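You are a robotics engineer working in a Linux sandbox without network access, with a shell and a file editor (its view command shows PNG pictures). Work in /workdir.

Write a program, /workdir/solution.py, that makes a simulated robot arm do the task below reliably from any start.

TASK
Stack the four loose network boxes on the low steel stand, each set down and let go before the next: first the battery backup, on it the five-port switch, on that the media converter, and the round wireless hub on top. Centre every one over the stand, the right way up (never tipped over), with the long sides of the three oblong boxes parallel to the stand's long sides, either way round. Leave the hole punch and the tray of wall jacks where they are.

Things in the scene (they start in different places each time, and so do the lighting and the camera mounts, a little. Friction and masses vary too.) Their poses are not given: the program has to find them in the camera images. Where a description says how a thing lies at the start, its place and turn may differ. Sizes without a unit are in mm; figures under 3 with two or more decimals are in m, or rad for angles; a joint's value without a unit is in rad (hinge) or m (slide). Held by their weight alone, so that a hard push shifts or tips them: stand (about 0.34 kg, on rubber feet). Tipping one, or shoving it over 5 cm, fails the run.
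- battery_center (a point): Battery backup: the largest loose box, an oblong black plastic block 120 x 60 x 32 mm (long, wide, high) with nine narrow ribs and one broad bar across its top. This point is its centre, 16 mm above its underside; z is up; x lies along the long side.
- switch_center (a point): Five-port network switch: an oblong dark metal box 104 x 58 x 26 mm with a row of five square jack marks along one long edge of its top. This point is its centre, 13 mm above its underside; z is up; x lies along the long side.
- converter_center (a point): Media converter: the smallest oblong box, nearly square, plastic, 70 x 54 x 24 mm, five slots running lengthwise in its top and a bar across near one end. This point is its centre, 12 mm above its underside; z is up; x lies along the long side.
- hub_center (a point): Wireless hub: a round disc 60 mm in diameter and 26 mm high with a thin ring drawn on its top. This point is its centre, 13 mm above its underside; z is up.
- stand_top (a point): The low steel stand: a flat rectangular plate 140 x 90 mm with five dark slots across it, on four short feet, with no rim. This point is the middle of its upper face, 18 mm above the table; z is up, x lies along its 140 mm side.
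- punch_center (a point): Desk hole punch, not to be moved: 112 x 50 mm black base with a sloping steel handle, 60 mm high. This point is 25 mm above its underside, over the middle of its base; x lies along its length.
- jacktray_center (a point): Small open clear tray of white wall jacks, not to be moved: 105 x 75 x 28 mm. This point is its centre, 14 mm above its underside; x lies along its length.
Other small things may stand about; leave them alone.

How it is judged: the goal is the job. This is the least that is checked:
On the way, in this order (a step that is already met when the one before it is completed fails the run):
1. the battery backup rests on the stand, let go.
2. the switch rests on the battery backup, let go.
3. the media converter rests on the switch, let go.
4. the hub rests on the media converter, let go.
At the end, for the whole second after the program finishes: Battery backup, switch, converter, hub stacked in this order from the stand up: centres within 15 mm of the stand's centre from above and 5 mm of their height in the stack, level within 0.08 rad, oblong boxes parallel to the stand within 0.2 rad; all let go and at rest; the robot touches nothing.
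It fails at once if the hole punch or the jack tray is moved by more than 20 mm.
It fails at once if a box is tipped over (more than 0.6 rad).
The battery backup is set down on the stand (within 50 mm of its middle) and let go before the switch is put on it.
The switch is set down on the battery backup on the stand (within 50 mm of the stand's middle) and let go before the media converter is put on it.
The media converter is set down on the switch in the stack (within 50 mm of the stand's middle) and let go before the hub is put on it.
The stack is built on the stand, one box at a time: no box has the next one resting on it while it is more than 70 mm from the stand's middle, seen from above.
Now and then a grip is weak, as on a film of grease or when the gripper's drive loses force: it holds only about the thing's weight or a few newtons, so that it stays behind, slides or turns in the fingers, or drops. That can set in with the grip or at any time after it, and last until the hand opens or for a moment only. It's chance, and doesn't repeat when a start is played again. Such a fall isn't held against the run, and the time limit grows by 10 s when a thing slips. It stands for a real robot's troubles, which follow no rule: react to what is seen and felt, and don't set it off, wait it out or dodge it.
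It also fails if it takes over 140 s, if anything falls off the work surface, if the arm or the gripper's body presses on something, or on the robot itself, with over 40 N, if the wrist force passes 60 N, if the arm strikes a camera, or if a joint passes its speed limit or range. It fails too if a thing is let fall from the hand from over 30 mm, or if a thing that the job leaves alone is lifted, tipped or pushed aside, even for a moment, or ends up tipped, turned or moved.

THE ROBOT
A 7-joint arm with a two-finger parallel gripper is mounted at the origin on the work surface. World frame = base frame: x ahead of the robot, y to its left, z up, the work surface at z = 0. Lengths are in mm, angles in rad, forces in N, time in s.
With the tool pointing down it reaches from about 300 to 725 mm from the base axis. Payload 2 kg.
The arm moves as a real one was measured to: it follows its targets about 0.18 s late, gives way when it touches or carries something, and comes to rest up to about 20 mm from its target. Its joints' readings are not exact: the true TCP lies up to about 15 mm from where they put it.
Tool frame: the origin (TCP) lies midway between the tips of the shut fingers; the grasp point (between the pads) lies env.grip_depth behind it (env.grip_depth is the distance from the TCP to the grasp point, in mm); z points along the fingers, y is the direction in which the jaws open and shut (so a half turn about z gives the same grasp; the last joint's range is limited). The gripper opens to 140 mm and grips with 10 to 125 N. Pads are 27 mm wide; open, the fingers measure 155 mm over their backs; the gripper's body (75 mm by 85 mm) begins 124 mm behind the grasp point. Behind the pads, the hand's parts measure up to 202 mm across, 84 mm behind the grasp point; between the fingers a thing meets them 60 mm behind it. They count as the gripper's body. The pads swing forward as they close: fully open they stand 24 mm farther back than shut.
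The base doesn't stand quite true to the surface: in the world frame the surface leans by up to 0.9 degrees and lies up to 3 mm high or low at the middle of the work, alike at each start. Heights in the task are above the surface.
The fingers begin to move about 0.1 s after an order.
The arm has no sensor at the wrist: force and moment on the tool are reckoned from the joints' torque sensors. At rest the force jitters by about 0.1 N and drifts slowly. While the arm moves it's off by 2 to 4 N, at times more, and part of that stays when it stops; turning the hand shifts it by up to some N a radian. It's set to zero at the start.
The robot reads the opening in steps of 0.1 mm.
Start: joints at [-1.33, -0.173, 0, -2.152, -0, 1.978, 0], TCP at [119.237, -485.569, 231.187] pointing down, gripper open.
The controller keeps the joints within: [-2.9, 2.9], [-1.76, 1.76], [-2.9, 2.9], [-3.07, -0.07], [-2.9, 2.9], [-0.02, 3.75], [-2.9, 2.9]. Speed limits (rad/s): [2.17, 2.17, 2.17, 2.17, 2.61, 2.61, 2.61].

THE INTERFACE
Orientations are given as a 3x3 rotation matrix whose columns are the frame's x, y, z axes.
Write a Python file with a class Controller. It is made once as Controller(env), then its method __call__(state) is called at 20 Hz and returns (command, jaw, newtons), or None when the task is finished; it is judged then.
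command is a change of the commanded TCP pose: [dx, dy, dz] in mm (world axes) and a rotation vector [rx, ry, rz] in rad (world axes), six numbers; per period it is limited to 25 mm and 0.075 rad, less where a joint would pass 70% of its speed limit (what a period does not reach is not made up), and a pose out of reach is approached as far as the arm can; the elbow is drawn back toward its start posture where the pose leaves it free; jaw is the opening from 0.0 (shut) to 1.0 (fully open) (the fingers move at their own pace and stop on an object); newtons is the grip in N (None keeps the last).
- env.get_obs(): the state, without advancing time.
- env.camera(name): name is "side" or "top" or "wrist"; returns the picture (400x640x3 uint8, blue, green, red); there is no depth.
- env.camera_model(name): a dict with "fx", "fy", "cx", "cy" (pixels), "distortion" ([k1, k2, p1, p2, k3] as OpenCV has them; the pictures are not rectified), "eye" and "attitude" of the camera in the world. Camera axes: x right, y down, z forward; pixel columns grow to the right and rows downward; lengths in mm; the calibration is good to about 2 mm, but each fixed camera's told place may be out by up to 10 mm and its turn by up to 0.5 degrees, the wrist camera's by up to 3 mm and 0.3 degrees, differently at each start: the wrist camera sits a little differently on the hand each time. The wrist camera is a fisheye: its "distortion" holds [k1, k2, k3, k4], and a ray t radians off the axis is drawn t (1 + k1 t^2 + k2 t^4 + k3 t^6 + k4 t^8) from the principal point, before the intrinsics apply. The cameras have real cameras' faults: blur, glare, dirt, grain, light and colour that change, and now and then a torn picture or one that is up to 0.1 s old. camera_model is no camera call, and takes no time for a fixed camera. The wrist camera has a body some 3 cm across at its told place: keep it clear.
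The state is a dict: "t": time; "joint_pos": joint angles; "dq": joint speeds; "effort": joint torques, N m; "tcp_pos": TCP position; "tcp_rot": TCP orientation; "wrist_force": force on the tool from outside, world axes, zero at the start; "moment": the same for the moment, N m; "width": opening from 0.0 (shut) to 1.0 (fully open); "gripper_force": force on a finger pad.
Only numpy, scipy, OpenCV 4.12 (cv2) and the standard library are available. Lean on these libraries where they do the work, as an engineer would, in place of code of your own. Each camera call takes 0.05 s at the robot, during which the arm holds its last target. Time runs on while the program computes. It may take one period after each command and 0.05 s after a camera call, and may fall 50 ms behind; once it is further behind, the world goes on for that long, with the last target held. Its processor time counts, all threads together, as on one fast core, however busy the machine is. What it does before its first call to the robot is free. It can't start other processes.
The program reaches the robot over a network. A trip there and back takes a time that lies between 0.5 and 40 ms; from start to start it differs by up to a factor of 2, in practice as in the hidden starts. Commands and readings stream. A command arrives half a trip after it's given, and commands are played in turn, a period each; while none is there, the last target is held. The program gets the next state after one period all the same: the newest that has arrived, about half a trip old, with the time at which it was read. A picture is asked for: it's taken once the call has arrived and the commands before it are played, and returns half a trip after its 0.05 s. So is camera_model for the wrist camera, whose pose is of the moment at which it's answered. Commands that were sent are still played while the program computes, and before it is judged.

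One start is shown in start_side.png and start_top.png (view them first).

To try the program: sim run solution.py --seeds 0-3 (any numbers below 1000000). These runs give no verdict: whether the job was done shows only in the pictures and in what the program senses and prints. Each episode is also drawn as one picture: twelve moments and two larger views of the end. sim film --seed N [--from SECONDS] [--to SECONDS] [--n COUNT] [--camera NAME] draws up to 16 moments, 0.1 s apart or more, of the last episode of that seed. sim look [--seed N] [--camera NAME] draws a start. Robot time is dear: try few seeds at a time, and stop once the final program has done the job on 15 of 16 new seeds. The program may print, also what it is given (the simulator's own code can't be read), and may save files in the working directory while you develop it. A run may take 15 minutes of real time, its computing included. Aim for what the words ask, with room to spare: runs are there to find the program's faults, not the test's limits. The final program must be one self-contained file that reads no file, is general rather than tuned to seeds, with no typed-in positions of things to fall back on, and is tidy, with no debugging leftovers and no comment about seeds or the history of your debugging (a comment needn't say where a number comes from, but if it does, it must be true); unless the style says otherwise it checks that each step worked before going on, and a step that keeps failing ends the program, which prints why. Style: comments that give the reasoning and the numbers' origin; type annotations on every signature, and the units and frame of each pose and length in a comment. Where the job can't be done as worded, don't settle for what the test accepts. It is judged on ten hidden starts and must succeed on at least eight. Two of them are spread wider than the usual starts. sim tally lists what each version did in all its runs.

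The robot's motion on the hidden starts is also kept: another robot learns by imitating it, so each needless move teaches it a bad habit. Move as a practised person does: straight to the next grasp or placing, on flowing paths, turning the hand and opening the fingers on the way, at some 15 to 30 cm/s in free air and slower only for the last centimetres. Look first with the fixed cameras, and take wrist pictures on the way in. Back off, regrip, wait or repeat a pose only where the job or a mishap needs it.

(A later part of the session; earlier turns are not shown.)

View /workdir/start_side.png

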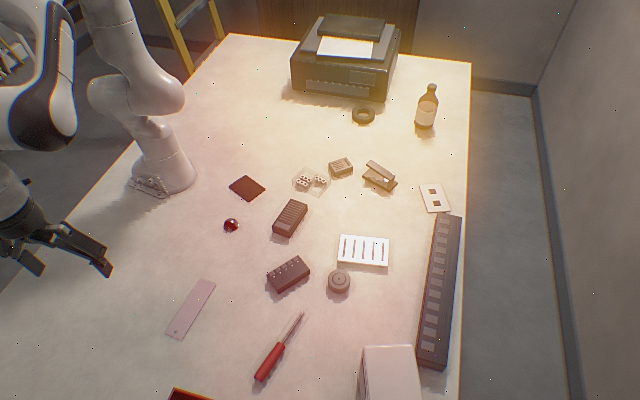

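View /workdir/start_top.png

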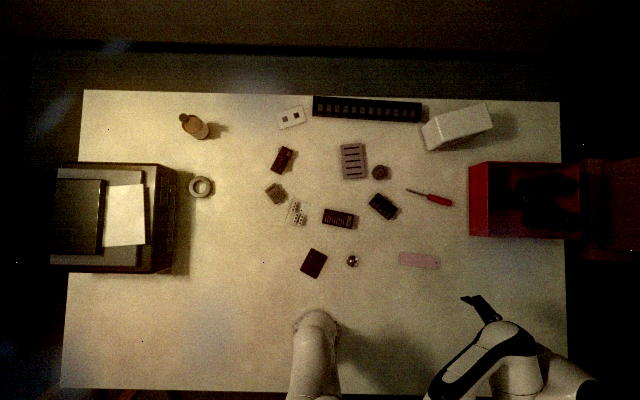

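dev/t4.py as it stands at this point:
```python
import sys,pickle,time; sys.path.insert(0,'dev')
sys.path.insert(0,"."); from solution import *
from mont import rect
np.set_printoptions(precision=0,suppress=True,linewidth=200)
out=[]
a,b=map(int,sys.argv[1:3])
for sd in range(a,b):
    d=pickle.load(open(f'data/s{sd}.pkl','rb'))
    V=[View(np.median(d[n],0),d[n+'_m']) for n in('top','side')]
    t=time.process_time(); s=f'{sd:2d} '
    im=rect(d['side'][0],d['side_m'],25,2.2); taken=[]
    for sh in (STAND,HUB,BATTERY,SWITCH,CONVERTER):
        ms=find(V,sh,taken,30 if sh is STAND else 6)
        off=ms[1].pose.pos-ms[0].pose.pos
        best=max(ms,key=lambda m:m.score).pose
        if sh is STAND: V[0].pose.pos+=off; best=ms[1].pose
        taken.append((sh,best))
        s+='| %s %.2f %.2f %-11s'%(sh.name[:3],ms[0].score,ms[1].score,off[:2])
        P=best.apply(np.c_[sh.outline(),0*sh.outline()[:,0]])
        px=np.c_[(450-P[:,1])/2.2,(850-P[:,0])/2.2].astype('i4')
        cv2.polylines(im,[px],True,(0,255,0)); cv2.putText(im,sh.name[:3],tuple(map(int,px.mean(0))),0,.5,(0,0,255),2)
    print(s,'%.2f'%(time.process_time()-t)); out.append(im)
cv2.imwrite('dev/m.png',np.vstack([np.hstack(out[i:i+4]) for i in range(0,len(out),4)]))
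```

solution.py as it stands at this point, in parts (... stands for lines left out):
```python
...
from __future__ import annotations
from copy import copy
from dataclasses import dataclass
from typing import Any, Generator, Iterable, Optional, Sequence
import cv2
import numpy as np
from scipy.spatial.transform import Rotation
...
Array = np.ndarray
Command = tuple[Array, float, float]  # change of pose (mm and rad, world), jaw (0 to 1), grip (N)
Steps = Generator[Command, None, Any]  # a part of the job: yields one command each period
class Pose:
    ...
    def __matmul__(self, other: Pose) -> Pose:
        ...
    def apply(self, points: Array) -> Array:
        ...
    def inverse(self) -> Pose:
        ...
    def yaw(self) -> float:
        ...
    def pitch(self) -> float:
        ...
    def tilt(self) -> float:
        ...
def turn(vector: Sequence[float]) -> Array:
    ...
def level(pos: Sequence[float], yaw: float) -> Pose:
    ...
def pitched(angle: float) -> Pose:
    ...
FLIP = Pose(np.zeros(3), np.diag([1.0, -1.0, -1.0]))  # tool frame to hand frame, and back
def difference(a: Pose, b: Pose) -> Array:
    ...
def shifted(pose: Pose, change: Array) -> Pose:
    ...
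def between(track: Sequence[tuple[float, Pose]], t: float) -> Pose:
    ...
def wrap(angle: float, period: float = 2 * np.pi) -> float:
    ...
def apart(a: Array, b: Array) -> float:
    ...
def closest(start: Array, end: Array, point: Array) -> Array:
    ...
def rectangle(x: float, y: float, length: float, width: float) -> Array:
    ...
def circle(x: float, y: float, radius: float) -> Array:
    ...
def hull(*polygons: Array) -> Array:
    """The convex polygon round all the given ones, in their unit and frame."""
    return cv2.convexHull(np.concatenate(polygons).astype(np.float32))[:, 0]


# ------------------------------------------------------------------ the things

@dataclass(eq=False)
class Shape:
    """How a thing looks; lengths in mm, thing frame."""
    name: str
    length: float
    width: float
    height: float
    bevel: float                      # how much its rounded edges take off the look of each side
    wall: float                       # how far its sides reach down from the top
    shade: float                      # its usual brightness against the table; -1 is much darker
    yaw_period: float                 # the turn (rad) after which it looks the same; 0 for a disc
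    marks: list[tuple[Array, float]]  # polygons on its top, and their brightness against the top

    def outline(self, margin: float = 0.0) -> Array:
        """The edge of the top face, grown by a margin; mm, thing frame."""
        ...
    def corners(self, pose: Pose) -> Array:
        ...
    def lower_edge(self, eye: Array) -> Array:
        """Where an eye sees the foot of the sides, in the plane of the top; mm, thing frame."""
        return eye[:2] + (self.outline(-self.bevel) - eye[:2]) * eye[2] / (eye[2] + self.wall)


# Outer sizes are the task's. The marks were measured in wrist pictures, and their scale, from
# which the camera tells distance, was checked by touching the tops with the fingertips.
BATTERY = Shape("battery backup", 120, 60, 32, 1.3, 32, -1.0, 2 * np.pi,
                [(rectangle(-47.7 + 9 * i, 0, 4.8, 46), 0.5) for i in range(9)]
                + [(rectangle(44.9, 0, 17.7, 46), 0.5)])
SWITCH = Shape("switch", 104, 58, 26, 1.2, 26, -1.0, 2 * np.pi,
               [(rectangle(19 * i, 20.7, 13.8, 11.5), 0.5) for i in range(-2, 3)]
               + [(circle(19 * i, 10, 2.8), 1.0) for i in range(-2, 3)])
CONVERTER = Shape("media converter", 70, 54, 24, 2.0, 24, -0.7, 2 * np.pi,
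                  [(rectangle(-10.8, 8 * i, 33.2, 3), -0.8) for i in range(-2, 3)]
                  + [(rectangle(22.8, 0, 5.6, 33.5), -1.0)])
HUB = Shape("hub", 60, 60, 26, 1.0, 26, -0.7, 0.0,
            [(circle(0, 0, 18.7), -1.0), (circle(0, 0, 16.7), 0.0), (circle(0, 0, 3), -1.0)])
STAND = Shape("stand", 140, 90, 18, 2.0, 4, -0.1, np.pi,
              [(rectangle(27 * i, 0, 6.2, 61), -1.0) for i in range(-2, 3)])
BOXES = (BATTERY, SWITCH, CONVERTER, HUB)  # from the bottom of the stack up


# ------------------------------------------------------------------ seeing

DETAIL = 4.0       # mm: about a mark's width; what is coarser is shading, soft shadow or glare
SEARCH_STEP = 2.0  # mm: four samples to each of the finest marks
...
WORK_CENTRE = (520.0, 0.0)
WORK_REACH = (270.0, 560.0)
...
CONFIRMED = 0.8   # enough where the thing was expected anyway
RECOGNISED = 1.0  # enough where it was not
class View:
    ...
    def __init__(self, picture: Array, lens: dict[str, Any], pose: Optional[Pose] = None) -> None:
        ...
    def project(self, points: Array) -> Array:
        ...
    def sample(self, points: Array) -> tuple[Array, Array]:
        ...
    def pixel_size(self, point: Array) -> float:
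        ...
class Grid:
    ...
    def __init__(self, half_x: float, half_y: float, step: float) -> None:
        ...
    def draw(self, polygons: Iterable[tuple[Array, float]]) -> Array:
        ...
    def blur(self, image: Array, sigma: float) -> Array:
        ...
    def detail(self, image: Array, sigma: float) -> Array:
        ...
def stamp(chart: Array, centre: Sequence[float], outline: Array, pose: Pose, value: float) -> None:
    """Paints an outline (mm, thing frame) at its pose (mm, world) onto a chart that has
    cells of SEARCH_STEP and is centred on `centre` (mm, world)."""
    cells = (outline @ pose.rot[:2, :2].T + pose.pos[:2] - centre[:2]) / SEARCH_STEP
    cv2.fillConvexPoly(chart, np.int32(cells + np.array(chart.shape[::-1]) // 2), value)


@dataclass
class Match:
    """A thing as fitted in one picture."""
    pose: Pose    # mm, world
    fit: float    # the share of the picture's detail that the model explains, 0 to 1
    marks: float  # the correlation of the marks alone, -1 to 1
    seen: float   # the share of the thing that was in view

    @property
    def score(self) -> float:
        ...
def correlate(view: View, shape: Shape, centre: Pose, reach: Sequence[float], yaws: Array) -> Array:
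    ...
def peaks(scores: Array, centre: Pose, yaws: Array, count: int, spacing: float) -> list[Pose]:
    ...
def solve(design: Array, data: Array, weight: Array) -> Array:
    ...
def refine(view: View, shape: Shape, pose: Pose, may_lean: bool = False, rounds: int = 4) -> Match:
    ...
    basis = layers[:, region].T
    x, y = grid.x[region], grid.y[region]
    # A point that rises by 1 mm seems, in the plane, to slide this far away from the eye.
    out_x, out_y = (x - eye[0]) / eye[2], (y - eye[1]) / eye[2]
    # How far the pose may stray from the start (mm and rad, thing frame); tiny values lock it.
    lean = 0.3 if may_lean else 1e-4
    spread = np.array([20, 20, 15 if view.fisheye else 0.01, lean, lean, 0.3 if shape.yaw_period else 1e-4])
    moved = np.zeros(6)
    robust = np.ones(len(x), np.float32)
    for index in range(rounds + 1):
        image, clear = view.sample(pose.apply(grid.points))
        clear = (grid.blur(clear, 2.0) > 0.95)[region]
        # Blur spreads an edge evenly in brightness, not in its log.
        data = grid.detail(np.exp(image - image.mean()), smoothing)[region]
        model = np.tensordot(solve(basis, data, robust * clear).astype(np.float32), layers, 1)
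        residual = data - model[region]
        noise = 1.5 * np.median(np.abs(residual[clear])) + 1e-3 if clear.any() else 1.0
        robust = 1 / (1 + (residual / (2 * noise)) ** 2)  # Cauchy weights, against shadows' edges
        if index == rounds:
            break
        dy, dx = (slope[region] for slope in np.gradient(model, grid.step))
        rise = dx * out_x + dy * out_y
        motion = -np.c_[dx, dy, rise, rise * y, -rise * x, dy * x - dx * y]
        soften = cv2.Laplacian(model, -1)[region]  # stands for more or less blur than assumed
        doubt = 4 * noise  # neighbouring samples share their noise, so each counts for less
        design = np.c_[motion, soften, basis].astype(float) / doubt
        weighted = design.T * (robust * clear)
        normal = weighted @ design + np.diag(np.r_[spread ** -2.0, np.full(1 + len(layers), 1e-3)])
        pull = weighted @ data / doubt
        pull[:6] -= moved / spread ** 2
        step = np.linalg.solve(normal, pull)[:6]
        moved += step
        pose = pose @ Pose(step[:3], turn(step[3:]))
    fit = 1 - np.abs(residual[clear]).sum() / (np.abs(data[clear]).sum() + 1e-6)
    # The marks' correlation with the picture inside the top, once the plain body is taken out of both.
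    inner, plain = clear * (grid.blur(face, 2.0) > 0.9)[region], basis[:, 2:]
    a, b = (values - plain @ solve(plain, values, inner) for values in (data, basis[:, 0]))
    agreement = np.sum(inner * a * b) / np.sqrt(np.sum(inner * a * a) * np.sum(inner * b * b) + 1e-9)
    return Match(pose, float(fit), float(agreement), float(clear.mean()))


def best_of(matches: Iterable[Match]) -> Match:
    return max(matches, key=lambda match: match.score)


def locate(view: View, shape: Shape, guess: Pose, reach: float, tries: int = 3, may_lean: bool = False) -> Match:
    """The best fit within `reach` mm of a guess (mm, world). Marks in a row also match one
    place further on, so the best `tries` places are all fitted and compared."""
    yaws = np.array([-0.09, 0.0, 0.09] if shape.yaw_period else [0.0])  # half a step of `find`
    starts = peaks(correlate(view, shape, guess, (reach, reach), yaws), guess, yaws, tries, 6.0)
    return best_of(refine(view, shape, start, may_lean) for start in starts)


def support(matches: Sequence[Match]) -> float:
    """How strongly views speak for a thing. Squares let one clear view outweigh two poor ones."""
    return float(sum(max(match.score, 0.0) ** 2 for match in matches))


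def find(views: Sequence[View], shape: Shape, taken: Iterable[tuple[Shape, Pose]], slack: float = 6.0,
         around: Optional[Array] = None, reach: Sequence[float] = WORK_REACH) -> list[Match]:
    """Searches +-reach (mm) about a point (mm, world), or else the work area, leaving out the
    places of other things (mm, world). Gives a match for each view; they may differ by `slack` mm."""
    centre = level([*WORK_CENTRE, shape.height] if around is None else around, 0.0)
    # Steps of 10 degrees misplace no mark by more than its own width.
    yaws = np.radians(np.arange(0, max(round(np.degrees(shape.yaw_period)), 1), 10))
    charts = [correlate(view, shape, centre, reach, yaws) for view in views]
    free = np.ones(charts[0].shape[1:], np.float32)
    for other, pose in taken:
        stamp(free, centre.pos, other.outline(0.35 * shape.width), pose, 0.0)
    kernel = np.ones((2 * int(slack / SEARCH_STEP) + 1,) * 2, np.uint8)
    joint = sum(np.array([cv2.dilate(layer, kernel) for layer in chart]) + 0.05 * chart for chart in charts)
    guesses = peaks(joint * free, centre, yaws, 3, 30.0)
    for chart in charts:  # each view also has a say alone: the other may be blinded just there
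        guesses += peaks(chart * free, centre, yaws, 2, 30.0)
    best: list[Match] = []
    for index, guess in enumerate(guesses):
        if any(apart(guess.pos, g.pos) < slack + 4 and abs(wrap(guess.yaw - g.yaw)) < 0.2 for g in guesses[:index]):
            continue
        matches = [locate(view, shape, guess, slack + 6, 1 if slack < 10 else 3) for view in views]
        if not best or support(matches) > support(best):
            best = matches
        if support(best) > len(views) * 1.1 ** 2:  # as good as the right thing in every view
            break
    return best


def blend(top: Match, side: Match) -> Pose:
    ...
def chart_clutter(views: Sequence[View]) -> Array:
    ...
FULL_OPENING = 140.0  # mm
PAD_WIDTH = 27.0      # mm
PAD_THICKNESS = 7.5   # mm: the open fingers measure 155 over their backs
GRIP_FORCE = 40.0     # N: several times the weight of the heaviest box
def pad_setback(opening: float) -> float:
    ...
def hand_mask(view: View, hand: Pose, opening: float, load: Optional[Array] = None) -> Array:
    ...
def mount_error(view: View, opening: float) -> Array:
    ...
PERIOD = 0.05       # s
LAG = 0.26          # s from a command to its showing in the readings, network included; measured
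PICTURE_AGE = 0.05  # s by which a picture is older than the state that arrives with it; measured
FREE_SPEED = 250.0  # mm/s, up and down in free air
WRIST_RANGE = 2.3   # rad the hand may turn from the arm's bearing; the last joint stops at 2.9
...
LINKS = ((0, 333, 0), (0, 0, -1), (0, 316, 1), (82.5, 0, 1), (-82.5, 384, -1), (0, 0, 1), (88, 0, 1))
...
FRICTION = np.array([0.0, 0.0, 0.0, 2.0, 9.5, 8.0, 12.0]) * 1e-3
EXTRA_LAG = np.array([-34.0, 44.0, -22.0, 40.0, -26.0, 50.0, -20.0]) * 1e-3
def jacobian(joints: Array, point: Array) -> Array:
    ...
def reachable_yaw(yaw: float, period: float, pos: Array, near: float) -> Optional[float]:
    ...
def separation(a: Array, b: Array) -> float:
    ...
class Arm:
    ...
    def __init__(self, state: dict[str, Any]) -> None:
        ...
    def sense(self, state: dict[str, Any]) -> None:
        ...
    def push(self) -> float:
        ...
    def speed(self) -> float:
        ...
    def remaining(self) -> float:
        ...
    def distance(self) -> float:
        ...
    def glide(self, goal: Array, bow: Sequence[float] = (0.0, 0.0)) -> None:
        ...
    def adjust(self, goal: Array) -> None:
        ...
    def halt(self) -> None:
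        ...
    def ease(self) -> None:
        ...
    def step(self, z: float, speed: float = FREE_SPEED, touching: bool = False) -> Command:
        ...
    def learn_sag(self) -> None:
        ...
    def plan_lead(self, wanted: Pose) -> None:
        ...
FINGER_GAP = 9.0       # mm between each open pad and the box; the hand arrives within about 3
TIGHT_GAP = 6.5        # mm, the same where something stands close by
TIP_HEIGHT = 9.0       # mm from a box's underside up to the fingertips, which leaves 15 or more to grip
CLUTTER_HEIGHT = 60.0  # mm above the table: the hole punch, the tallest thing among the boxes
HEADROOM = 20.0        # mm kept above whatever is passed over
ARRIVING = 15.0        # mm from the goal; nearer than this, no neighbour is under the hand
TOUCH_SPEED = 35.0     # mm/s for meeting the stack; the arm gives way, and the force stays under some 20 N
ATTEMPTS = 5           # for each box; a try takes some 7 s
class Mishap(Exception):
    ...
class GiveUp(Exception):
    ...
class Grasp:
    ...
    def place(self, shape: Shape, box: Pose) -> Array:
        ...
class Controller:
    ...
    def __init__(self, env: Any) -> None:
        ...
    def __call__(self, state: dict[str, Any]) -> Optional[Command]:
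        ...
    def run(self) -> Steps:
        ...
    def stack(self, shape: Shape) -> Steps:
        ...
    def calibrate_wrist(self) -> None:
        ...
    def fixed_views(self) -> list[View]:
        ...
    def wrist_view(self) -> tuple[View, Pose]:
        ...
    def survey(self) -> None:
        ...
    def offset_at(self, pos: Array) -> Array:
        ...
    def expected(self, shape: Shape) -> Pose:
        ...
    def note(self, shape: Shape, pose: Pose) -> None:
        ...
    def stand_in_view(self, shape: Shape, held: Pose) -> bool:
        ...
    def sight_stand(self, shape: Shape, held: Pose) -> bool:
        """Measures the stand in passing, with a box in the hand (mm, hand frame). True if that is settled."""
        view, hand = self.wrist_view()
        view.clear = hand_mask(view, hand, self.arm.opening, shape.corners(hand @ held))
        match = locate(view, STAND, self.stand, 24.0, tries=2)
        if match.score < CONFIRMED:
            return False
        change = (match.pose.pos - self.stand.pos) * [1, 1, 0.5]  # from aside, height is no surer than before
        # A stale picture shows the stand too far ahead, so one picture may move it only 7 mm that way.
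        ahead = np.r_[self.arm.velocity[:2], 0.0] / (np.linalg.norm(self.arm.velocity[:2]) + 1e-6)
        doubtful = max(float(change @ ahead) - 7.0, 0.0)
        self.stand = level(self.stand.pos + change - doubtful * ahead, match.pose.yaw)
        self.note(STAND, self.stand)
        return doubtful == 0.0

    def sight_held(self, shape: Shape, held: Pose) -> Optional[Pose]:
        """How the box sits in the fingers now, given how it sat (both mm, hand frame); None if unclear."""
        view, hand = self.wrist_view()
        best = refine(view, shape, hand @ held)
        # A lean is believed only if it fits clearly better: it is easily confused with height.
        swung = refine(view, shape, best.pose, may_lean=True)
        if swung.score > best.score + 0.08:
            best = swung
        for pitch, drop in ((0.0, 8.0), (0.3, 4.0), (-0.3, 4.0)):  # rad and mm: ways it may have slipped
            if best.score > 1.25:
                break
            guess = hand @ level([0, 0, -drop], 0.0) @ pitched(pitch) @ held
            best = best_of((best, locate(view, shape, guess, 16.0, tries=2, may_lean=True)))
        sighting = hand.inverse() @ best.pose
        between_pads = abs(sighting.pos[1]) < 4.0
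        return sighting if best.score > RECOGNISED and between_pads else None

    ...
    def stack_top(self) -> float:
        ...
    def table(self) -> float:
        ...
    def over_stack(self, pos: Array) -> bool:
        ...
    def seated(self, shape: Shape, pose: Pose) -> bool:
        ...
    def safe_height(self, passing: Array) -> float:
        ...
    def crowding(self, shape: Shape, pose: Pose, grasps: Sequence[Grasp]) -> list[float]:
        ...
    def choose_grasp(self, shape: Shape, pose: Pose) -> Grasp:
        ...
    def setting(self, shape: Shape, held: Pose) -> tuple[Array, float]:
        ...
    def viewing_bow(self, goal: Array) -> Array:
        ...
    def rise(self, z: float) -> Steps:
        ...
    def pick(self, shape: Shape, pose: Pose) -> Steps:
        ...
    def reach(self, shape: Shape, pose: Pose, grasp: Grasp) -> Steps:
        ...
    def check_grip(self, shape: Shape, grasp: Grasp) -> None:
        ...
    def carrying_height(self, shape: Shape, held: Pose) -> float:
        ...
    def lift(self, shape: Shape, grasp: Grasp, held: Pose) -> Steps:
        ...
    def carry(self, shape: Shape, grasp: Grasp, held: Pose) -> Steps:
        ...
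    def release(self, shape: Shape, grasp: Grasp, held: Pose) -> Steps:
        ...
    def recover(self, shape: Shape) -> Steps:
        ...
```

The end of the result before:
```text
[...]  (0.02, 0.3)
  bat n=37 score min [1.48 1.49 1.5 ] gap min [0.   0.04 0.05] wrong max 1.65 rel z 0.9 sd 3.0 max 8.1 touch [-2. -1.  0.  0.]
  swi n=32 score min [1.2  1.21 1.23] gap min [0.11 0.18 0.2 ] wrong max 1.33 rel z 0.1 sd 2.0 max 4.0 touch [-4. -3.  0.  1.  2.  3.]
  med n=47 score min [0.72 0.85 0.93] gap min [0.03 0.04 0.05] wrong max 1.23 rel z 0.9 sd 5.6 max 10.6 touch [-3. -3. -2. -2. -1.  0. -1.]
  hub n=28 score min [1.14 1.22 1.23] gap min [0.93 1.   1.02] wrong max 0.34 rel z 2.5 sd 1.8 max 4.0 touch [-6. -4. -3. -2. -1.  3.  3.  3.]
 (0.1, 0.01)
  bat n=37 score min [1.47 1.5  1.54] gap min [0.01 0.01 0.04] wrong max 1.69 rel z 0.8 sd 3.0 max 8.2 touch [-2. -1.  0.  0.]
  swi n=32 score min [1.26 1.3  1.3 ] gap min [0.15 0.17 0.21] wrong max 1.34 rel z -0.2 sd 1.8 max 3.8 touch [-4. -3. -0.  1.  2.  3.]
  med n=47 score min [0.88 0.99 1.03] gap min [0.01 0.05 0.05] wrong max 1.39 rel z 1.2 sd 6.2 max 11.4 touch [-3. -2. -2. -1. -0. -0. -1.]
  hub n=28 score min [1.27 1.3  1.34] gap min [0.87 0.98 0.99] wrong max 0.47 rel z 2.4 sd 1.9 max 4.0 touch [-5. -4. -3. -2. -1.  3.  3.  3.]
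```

```bash
cd /workdir; cat > dev/b2.py <<'E'
exec(open('dev/bench.py').read().split('def job')[0])
S.EDGEW,S.GAM=.1,.5; o=[]
for f,t,fn,sh,V,g,touch in D:
    if sh is HUB: continue
    M=[]
    for fl in(0,np.pi):
        G=level(g.pos,g.yaw+fl); y=np.array([-.09,0,.09])
        M+=[refine(V,sh,q) for q in peaks(correlate(V,sh,G,(28,28),y),G,y,3,6)]
    b=best_of(M); W=[m for m in M if apart(m.pose.pos,b.pose.pos)>4 or abs(wrap(m.pose.yaw-b.pose.yaw))>1]; w=best_of(W)
    if b.score-w.score<.15:
        print(f,'%.1f'%t,fn,sh.name[:3],b.pose.pos-g.pos,'%.2f %.2f %.2f'%(b.fit,b.marks,b.seen),w.pose.pos-g.pos,'%.2f %.2f %.2f'%(w.fit,w.marks,w.seen),abs(wrap(w.pose.yaw-b.pose.yaw))>1)
        c=np.clip(V.project(g.pos).astype(int)-[80,80],0,[480,240]); im=cv2.cvtColor(cv2.normalize(V.image[c[1]:c[1]+160,c[0]:c[0]+160],None,0,255,cv2.NORM_MINMAX).astype('u1'),8); im=cv2.resize(im,None,fx=2,fy=2)
        for m,col in((b,(0,255,0)),(w,(0,0,255))):
            for q in(sh.outline(),sh.marks[-1][0]): cv2.polylines(im,[np.int32((V.project(m.pose.apply(np.c_[q,0*q[:,0]]))-c+.5)*2)],True,col)
        o.append(im)
while len(o)%5: o.append(o[0]*0)
cv2.imwrite('dev/m.png',np.vstack([np.hstack(o[i:i+5]) for i in range(0,len(o),5)]))
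E
OMP_NUM_THREADS=1 python3 dev/b2.py
```

View /workdir/dev/m.png

```text
data/old/r2.pkl 10.8 release bat [-3.48  0.47  2.9 ] 0.64 0.93 0.87 [-26.27   5.78   3.16] 0.54 0.89 0.94 True
data/old/r5.pkl 6.4 pick bat [-1.35 -0.42  7.93] 0.77 0.97 0.91 [ 14.86 -17.54   7.21] 0.68 0.94 0.80 True
data/old/r5.pkl 10.6 release bat [-3.86  1.49  3.67] 0.72 0.95 0.85 [18.56 -5.8   3.  ] 0.67 0.93 0.68 True
data/old/r5.pkl 24.6 release med [ 7.6  -9.6   7.85] 0.42 0.76 0.84 [11.81 -2.81  3.67] 0.39 0.74 0.84 False
data/r2.pkl 10.8 release bat [-3.48  0.47  2.9 ] 0.64 0.93 0.87 [-26.27   5.78   3.16] 0.54 0.89 0.94 True
data/r3.pkl 8.3 release bat [-2.46  1.29  2.82] 0.76 0.98 0.92 [20.79 -0.96  2.81] 0.72 0.97 0.83 True
data/r3.pkl 17.7 pick med [ 3.77 -6.29  8.97] 0.36 0.81 0.99 [-10.15   2.01  10.25] 0.35 0.82 0.88 False
data/r4.pkl 10.4 release bat [-0.85  0.83  3.36] 0.67 0.96 0.94 [22.47  2.23  3.32] 0.65 0.94 0.84 True
data/r5.pkl 6.4 pick bat [-1.35 -0.42  7.93] 0.77 0.97 0.91 [ 14.86 -17.54   7.21] 0.68 0.94 0.80 True
data/r5.pkl 10.6 release bat [-3.86  1.49  3.67] 0.72 0.95 0.85 [18.56 -5.8   3.  ] 0.67 0.93 0.68 True
data/r5.pkl 24.6 release med [ 7.6  -9.6   7.85] 0.42 0.76 0.84 [11.81 -2.81  3.67] 0.39 0.74 0.84 False
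data/r6.pkl 6.5 reach bat [6.1  1.12 4.24] 0.72 0.95 1.00 [ 22.74 -15.17   4.71] 0.65 0.90 0.87 True
data/r6.pkl 14.3 release bat [24.93 -1.7  -2.23] 0.67 0.95 0.68 [ 1.46 -1.07 -1.92] 0.65 0.96 0.83 True
data/r8.pkl 4.6 reach bat [1.76 2.43 5.99] 0.72 0.96 0.84 [  9.17 -19.65   6.59] 0.71 0.97 0.66 True
data/r8.pkl 5.2 reach bat [ 1.84 -0.29  3.37] 0.68 0.94 0.85 [  9.45 -22.38   3.28] 0.64 0.89 0.73 True
data/r8.pkl 9.9 release bat [ 1.    0.21 -2.52] 0.71 0.96 0.80 [24.47  2.56 -3.16] 0.69 0.93 0.65 True
data/r9.pkl 13.6 release bat [ 0.48 -0.07 -0.6 ] 0.62 0.91 0.85 [23.85  3.92 -1.54] 0.58 0.88 0.70 True
data/r9.pkl 27.4 reach med [ -1.16  15.7  -11.31] 0.27 0.69 0.80 [-3.92  8.02  5.16] 0.25 0.65 0.88 False
data/r9.pkl 28.2 reach med [-5.01 -0.28  4.95] 0.20 0.67 0.96 [-20.97  -2.55   8.09] 0.20 0.60 1.00 True
data/touch10.pkl 4.9 run sta [  7.61 -14.62  -0.36] 0.70 0.97 1.00 [  7.7  -14.98  -0.38] 0.70 0.97 1.00 True
data/touch10.pkl 5.8 run sta [  6.91 -14.97   2.65] 0.67 0.96 1.00 [  6.62 -14.     2.58] 0.66 0.96 1.00 True
data/touch7.pkl 14.1 run sta [2.17 1.3  4.84] 0.73 0.98 0.73 [2.17 1.3  4.84] 0.73 0.98 0.73 True
data/touch7.pkl 14.6 run sta [2.29 3.4  4.03] 0.69 0.97 0.98 [2.29 3.4  4.03] 0.69 0.97 0.98 True
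data/touch7.pkl 15.9 run sta [3.64 1.7  5.83] 0.68 0.97 0.99 [3.64 1.7  5.83] 0.68 0.97 0.99 True
```

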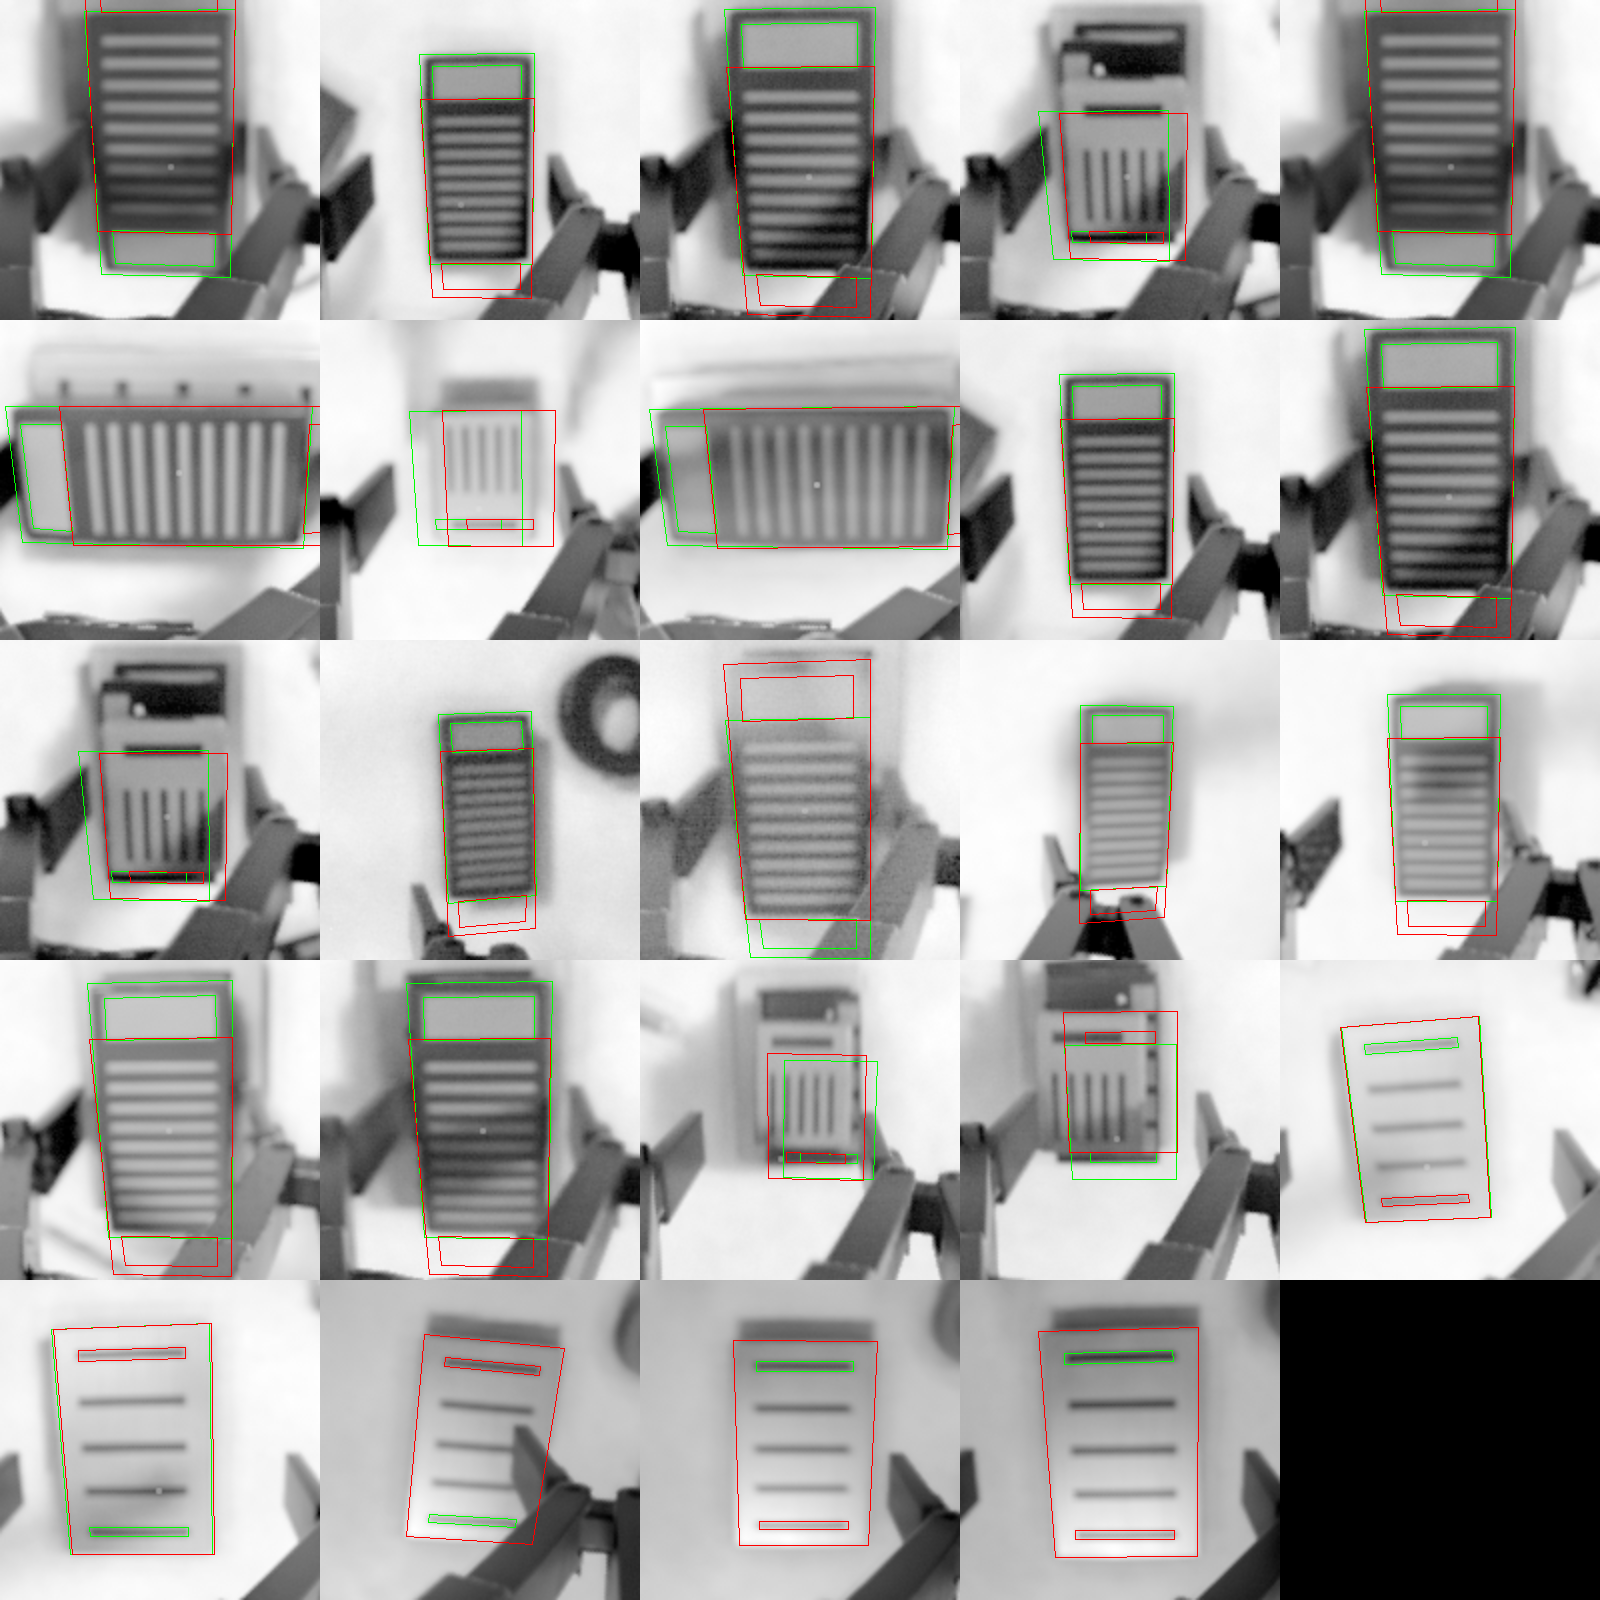

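```bash
cd /workdir; python3 - <<'E'
s=open('solution.py').read()
s=s.replace("        model = np.tensordot(solve(basis, data, robust * clear)","        model = np.tensordot(solve(basis, data, trust * robust * clear)")
s=s.replace("weighted = design.T * (robust * clear)","weighted = design.T * (trust * robust * clear)")
s=s.replace("    moved = np.zeros(6)\n","""    # Seen from near, the marks are safer than the outline, which shadows and the edges of
    # whatever lies beneath can mimic.
    trust = np.where(grid.blur(np.abs(marks), 1.5) > 0.04, 1.0, 0.1 if view.fisheye else 1.0)[region]
    moved = np.zeros(6)
""")
s=s.replace('''        # Blur spreads an edge evenly in brightness, not in its log.
        data = grid.detail(np.exp(image - image.mean()), smoothing)[region]''','''        # The square root of brightness: in the log, blur would shift edges to their dark side.
        data = grid.detail(np.exp(image / 2) / 5, smoothing)[region]''')
s=s.replace('''    fit = 1 - np.abs(residual[clear]).sum() / (np.abs(data[clear]).sum() + 1e-6)
''','''    present = np.abs(data[clear]).sum() + 1e-6
    explained = present - np.abs(residual[clear]).sum()
''').replace("Match(pose, float(fit), float(agreement), float(clear.mean()))","Match(pose, float(explained / present), float(agreement), float(clear.mean()),\n                 float(explained * grid.step ** 2))")
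s=s.replace('''    seen: float   # the share of the thing that was in view
''','''    seen: float   # the share of the thing that was in view
    gain: float   # the amount of detail explained; unlike a share, it counts what a fit leaves out
''')
s=s.replace('''    marks: list[tuple[Array, float]]  # polygons on its top, and their brightness against the top
''','''    marks: list[tuple[Array, float]]  # polygons on its top, and their brightness against the top
    row_step: tuple[float, float] = (0.0, 0.0)    # from one mark of its row of like marks to the next
    row_middle: tuple[float, float] = (0.0, 0.0)  # the middle of that row
''')
s=s.replace("17.7, 46), 0.5)])","17.7, 46), 0.5)], (9, 0), (-11.7, 0))").replace("1.0) for i in range(-2, 3)])\nCONV","1.0) for i in range(-2, 3)], (19, 0), (0, 0))\nCONV").replace("33.5), -1.0)])","33.5), -1.0)], (0, 8), (-10.8, 0))").replace("61), -1.0) for i in range(-2, 3)])","61), -1.0) for i in range(-2, 3)], (27, 0))")
a=s.index("def locate("); b=s.index("def support(")
s=s[:a]+'''def locate(view: View, shape: Shape, guess: Pose, reach: float, may_lean: bool = False) -> Match:
    """The best fit within about `reach` mm of a guess (mm, world)."""
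    yaws = np.array([-0.09, 0.0, 0.09] if shape.yaw_period else [0.0])  # half a step of `find`
    start, = peaks(correlate(view, shape, guess, (reach, reach), yaws), guess, yaws, 1, 0.0)
    return slide(view, shape, refine(view, shape, start, may_lean), may_lean)


def slide(view: View, shape: Shape, match: Match, may_lean: bool = False) -> Match:
    """A row of like marks also matches one place further on: moves along it while the fit improves."""
    for direction in (1, -1) if any(shape.row_step) else ():
        start = match
        for _ in range(3):
            shift = level([*direction * np.array(shape.row_step), 0], 0.0)
            other = refine(view, shape, match.pose @ shift, may_lean, rounds=2)
            if other.score <= match.score:
                break
            match = other
        if match is not start:
            return refine(view, shape, match.pose, may_lean, rounds=2)
    return match


def end_for_end(view: View, shape: Shape, match: Match, margin: float) -> Match:
    """The row also matches with the box the other way round, which puts the box's middle
    elsewhere. Returns that fit if it explains `margin` times as much, or else the given one."""
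    if not any(shape.row_middle):
        return match
    turned = match.pose @ level([*2 * np.array(shape.row_middle), 0], np.pi)
    other = slide(view, shape, refine(view, shape, turned))
    return other if other.gain > margin * match.gain and other.score > match.score - 0.05 else match


'''+s[b:]
s=s.replace("(19, 0), (0, 0))","(19, 0))")
s=s.replace('''        matches = [locate(view, shape, guess, slack + 6, 1 if slack < 10 else 3) for view in views]''','''        matches = [locate(view, shape, guess, slack + 6) for view in views]''')
s=s.replace('''            break
    return best


def blend''','''            break
    return [end_for_end(view, shape, match, 1.0) for view, match in zip(views, best)]


def blend''')
s=s.replace(", 24.0, tries=2)",", 24.0)").replace("16.0, tries=2, may_lean","16.0, may_lean")
open('solution.py','w').write(s)
E
cat > dev/b3.py <<'E'
import shutil; shutil.copy('solution.py','dev/sx.py')
exec(open('dev/bench.py').read().split('def job')[0]); import time
for sh in BOXES[:3]:
  R=[]
  for f,t,fn,s,V,g,touch in D:
    if s is not sh: continue
    t0=time.process_time(); b=locate(V,sh,g,22); t1=time.process_time()-t0
    rv=end_for_end(V,sh,b,1.0); flipped=rv is not b; b=rv
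    w=refine(V,sh,b.pose@level([*2*np.array(sh.row_middle),0],np.pi))
    al=[refine(V,sh,b.pose@level([*k*np.array(sh.row_step),0],0)) for k in(1,-1)]
    R.append((b.score,w.gain/b.gain,b.score-w.score,max(a.gain for a in al)/b.gain,b.score-max(a.score for a in al),t1*1e3,b.pose.pos[2]-g.pos[2] if fn=='release' else np.nan))
    if flipped or apart(b.pose.pos,g.pos)>9 or b.score<1.25: print('  ',f,'%.1f'%t,fn,b.pose.pos-g.pos,flipped,np.array(R[-1]))
  R=np.array(R); print(sh.name,'score, flipgain, flipgap, slidegain, slidegap, ms, z\n',np.nanpercentile(R,[0,10,50,90,100],axis=0).T)
E
OMP_NUM_THREADS=1 python3 dev/b3.py;  OMP_NUM_THREADS=1 python3 dev/t4.py 0 20 | cut -c1-170
```

```text
   data/r1.pkl 4.7 pick [ 6.36 -7.66  3.23] False [ 1.77  0.76  0.3   0.56  0.4  32.02   nan]
   data/r1.pkl 10.8 release [ 2.22 -0.81  0.58] False [ 1.04  0.95 -0.23  0.77  0.14 33.58  0.58]
   data/r4.pkl 6.0 pick [11.28  3.7  -2.68] False [ 1.77  0.64  0.33  0.33  1.01 31.48   nan]
battery backup score, flipgain, flipgap, slidegain, slidegap, ms, z
 [[ 1.04  1.53  1.66  1.74  1.77]
 [ 0.59  0.63  0.73  0.83  0.95]
 [-0.23 -0.    0.16  0.33  0.65]
 [ 0.33  0.37  0.47  0.61  0.77]
 [ 0.14  0.49  0.67  0.83  1.01]
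 [31.13 32.04 33.03 34.5  36.35]
 [-5.29 -2.52  2.82  3.67  3.67]]
   data/r1.pkl 19.5 release [-7.79  1.2   5.3 ] False [ 0.23  1.    0.17  0.42  0.05 28.78  5.3 ]
switch score, flipgain, flipgap, slidegain, slidegap, ms, z
 [[ 0.23  1.4   1.53  1.61  1.68]
 [ 0.27  0.38  0.49  0.64  1.  ]
 [ 0.17  1.08  1.25  1.35  1.36]
 [ 0.37  0.41  0.46  0.62  0.69]
 [ 0.05  0.29  0.42  0.51  0.55]
 [27.94 28.48 29.11 29.76 30.28]
 [-2.62 -1.47 -0.52  2.85  5.3 ]]
   data/old/r5.pkl 24.6 release [-6.58  3.26  6.22] False [ 0.55  0.91 -0.16  0.59  0.13 26.28  6.22]
   data/r1.pkl 25.8 release [-0.66 -0.44  5.42] True [ 1.58  0.85  0.29  0.67  0.32 20.93  5.42]
   data/r1.pkl 26.1 pick [18.33 -1.41  8.98] True [ 1.59  0.8   0.32  0.67  0.33 31.31   nan]
   data/r1.pkl 33.4 release [-4.68 -7.33  5.04] True [ 1.55  0.75  0.29  0.61  0.38 20.8   5.04]
   data/r1.pkl 34.2 pick [ 17.22 -11.18   5.6 ] True [ 1.54  0.71  0.22  0.53  0.44 21.38   nan]
   data/r1.pkl 34.9 pick [18.82  0.02  9.66] True [ 1.56  0.84  0.19  0.72  0.29 21.11   nan]
   data/r1.pkl 37.4 release [ 17.74 -12.04   5.86] True [ 1.64  0.76  0.38  0.61  0.32 21.52  5.86]
   data/r1.pkl 40.6 release [ 1.42 -5.43  5.03] True [ 1.54  0.73  0.31  0.63  0.34 25.41  5.03]
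   data/r3.pkl 17.1 pick [6.59 6.93 6.06] False [ 1.52  0.61  0.55  0.53  0.38 26.95   nan]
   data/r5.pkl 24.6 release [-6.58  3.26  6.22] False [ 0.55  0.91 -0.16  0.59  0.13 26.33  6.22]
   data/r9.pkl 26.1 release [ 11.6  -16.76 -13.22] False [  0.57   0.4    0.13   1.1   -0.    26.02 -13.22]
   data/r9.pkl 26.2 release [26.24  2.11 -9.68] True [ 0.7   0.57  0.22  0.92  0.1  26.11 -9.68]
   data/r9.pkl 27.4 reach [-21.09  -2.53   7.29] True [ 1.6   0.67  0.42  0.44  0.51 25.44   nan]
   data/r9.pkl 28.2 reach [-5.01 -0.28  4.96] False [ 0.87  0.41  0.61  1.02  0.05 21.26   nan]
media converter score, flipgain, flipgap, slidegain, slidegap, ms, z
 [[  0.55   1.14   1.52   1.6    1.66]
 [  0.35   0.4    0.55   0.77   0.91]
 [ -0.16   0.22   0.51   0.71   1.27]
 [  0.44   0.53   0.64   0.73   1.1 ]
 [ -0.     0.14   0.33   0.43   0.51]
 [ 19.78  21.03  21.46  28.81  31.34]
 [-13.22  -8.     2.74   6.22  12.17]]
 0 | sta 1.45 1.39 [-10.  -2.]| hub 1.15 1.46 [1. 0.]    | bat 1.48 0.41 [-3. -0.]  | swi 1.04 0.31 [-2. -1.]  | med 1.24 1.20 [-1. -4.]   1.83
 1 | sta 1.25 1.30 [ 11. -27.]| hub 1.40 1.09 [1. 0.]    | bat 1.58 1.38 [-1.  4.]  | swi 1.06 1.25 [-1.  2.]  | med 1.12 1.22 [-0.  1.]   1.64
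 2 | sta 1.39 1.16 [-1. -2.]  | hub 1.49 1.32 [0. 2.]    | bat 1.12 1.12 [1. 0.]    | swi 0.92 0.94 [1. 2.]    | med 1.05 1.38 [2. 4.]     1.81
 3 | sta 1.50 1.06 [6. 1.]    | hub 1.27 1.08 [ 3. -7.]  | bat 1.49 1.45 [-1.  4.]  | swi 1.19 1.24 [-2.  6.]  | med 1.23 1.15 [ 2. -9.]   1.60
 4 | sta 1.52 1.28 [ 1. -5.]  | hub 0.97 0.85 [-2. -0.]  | bat 1.27 1.09 [-2.  1.]  | swi 1.14 1.05 [ 2. -1.]  | med 1.20 1.13 [ 6. -1.]   1.77
 5 | sta 1.48 1.42 [2. 0.]    | hub 1.26 1.41 [-3. -2.]  | bat 1.38 0.67 [ 1. -4.]  | swi 1.42 0.28 [-7.  7.]  | med 1.31 1.27 [ 0. -2.]   1.90
 6 | sta 1.46 1.49 [ 5. 13.]  | hub 0.41 1.37 [ 1. -4.]  | bat 1.21 0.85 [ 7. -8.]  | swi 1.14 1.27 [ 4. -3.]  | med 0.30 1.20 [ 0. -5.]   1.87
 7 | sta 1.50 1.41 [-3.  3.]  | hub 1.46 1.24 [-0.  0.]  | bat 1.40 1.46 [ 1. -1.]  | swi 1.21 1.28 [-1.  2.]  | med 1.26 1.21 [ 0. -1.]   1.63
 8 | sta 1.50 1.42 [-2. -3.]  | hub 0.20 1.34 [-12.   5.]| bat 0.37 1.57 [ 3. -2.]  | swi 0.24 1.19 [8. 4.]    | med 0.58 1.04 [10.  7.]   1.94
 9 | sta 1.45 1.45 [-13.  -1.]| hub 1.22 1.28 [-5. -2.]  | bat 0.79 0.77 [-7. -3.]  | swi 1.05 0.52 [-5.  1.]  | med 1.16 1.49 [ 2. -1.]   2.15
10 | sta 1.51 1.40 [-4. 12.]  | hub 1.14 1.46 [0. 0.]    | bat 1.33 1.40 [ 2. -0.]  | swi 1.32 1.23 [ 3. -1.]  | med 1.13 1.12 [-0.  2.]   1.65
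11 | sta 1.49 1.36 [12.  2.]  | hub 1.31 1.38 [ 1. -3.]  | bat 1.59 1.45 [-0. -2.]  | swi 1.20 0.88 [-3.  0.]  | med 1.24 1.28 [-2. -1.]   1.97
12 | sta 1.48 1.38 [-12.  -5.]| hub 1.20 1.26 [3. 1.]    | bat 1.31 1.58 [ 7. -0.]  | swi 1.35 1.10 [-0. -1.]  | med 1.26 1.27 [3. 0.]     1.59
13 | sta 1.53 1.45 [-15.  -4.]| hub 1.27 1.47 [-1.  1.]  | bat 0.88 1.16 [-5.  0.]  | swi 1.07 0.82 [-0. -1.]  | med 1.07 1.03 [-1. -1.]   1.97
14 | sta 1.52 1.42 [  2. -15.]| hub 1.24 1.33 [-0. -4.]  | bat 1.32 1.39 [ 2. -3.]  | swi 1.11 1.18 [ 1. -9.]  | med 1.00 1.13 [  3. -10.] 1.74
15 | sta 1.30 1.41 [-2. -5.]  | hub 1.34 1.35 [0. 0.]    | bat 1.52 1.52 [0. 3.]    | swi 1.31 1.25 [ 2. -4.]  | med 1.34 1.12 [ 3. -1.]   1.61
16 | sta 1.39 1.25 [ 7. -6.]  | hub 1.33 1.37 [3. 4.]    | bat 1.27 1.33 [2. 2.]    | swi 1.21 1.05 [1. 2.]    | med 1.09 1.41 [4. 4.]     1.66
17 | sta 1.47 1.42 [  5. -15.]| hub 1.17 1.32 [1. 3.]    | bat 1.45 1.35 [0. 3.]    | swi 1.26 1.10 [ 2. -1.]  | med 1.15 0.86 [-1.  1.]   1.92
18 | sta 1.33 1.35 [-3.  8.]  | hub 1.17 1.35 [ 0. -3.]  | bat 1.62 1.31 [-2.  1.]  | swi 1.31 1.17 [-2. -4.]  | med 1.10 1.30 [ 1. -2.]   1.82
19 | sta 1.55 1.38 [ -2. -12.]| hub 1.36 1.31 [-1. -1.]  | bat 1.30 1.61 [-1. -2.]  | swi 0.73 1.15 [0. 0.]    | med 1.39 1.40 [-1. -0.]   2.06
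```

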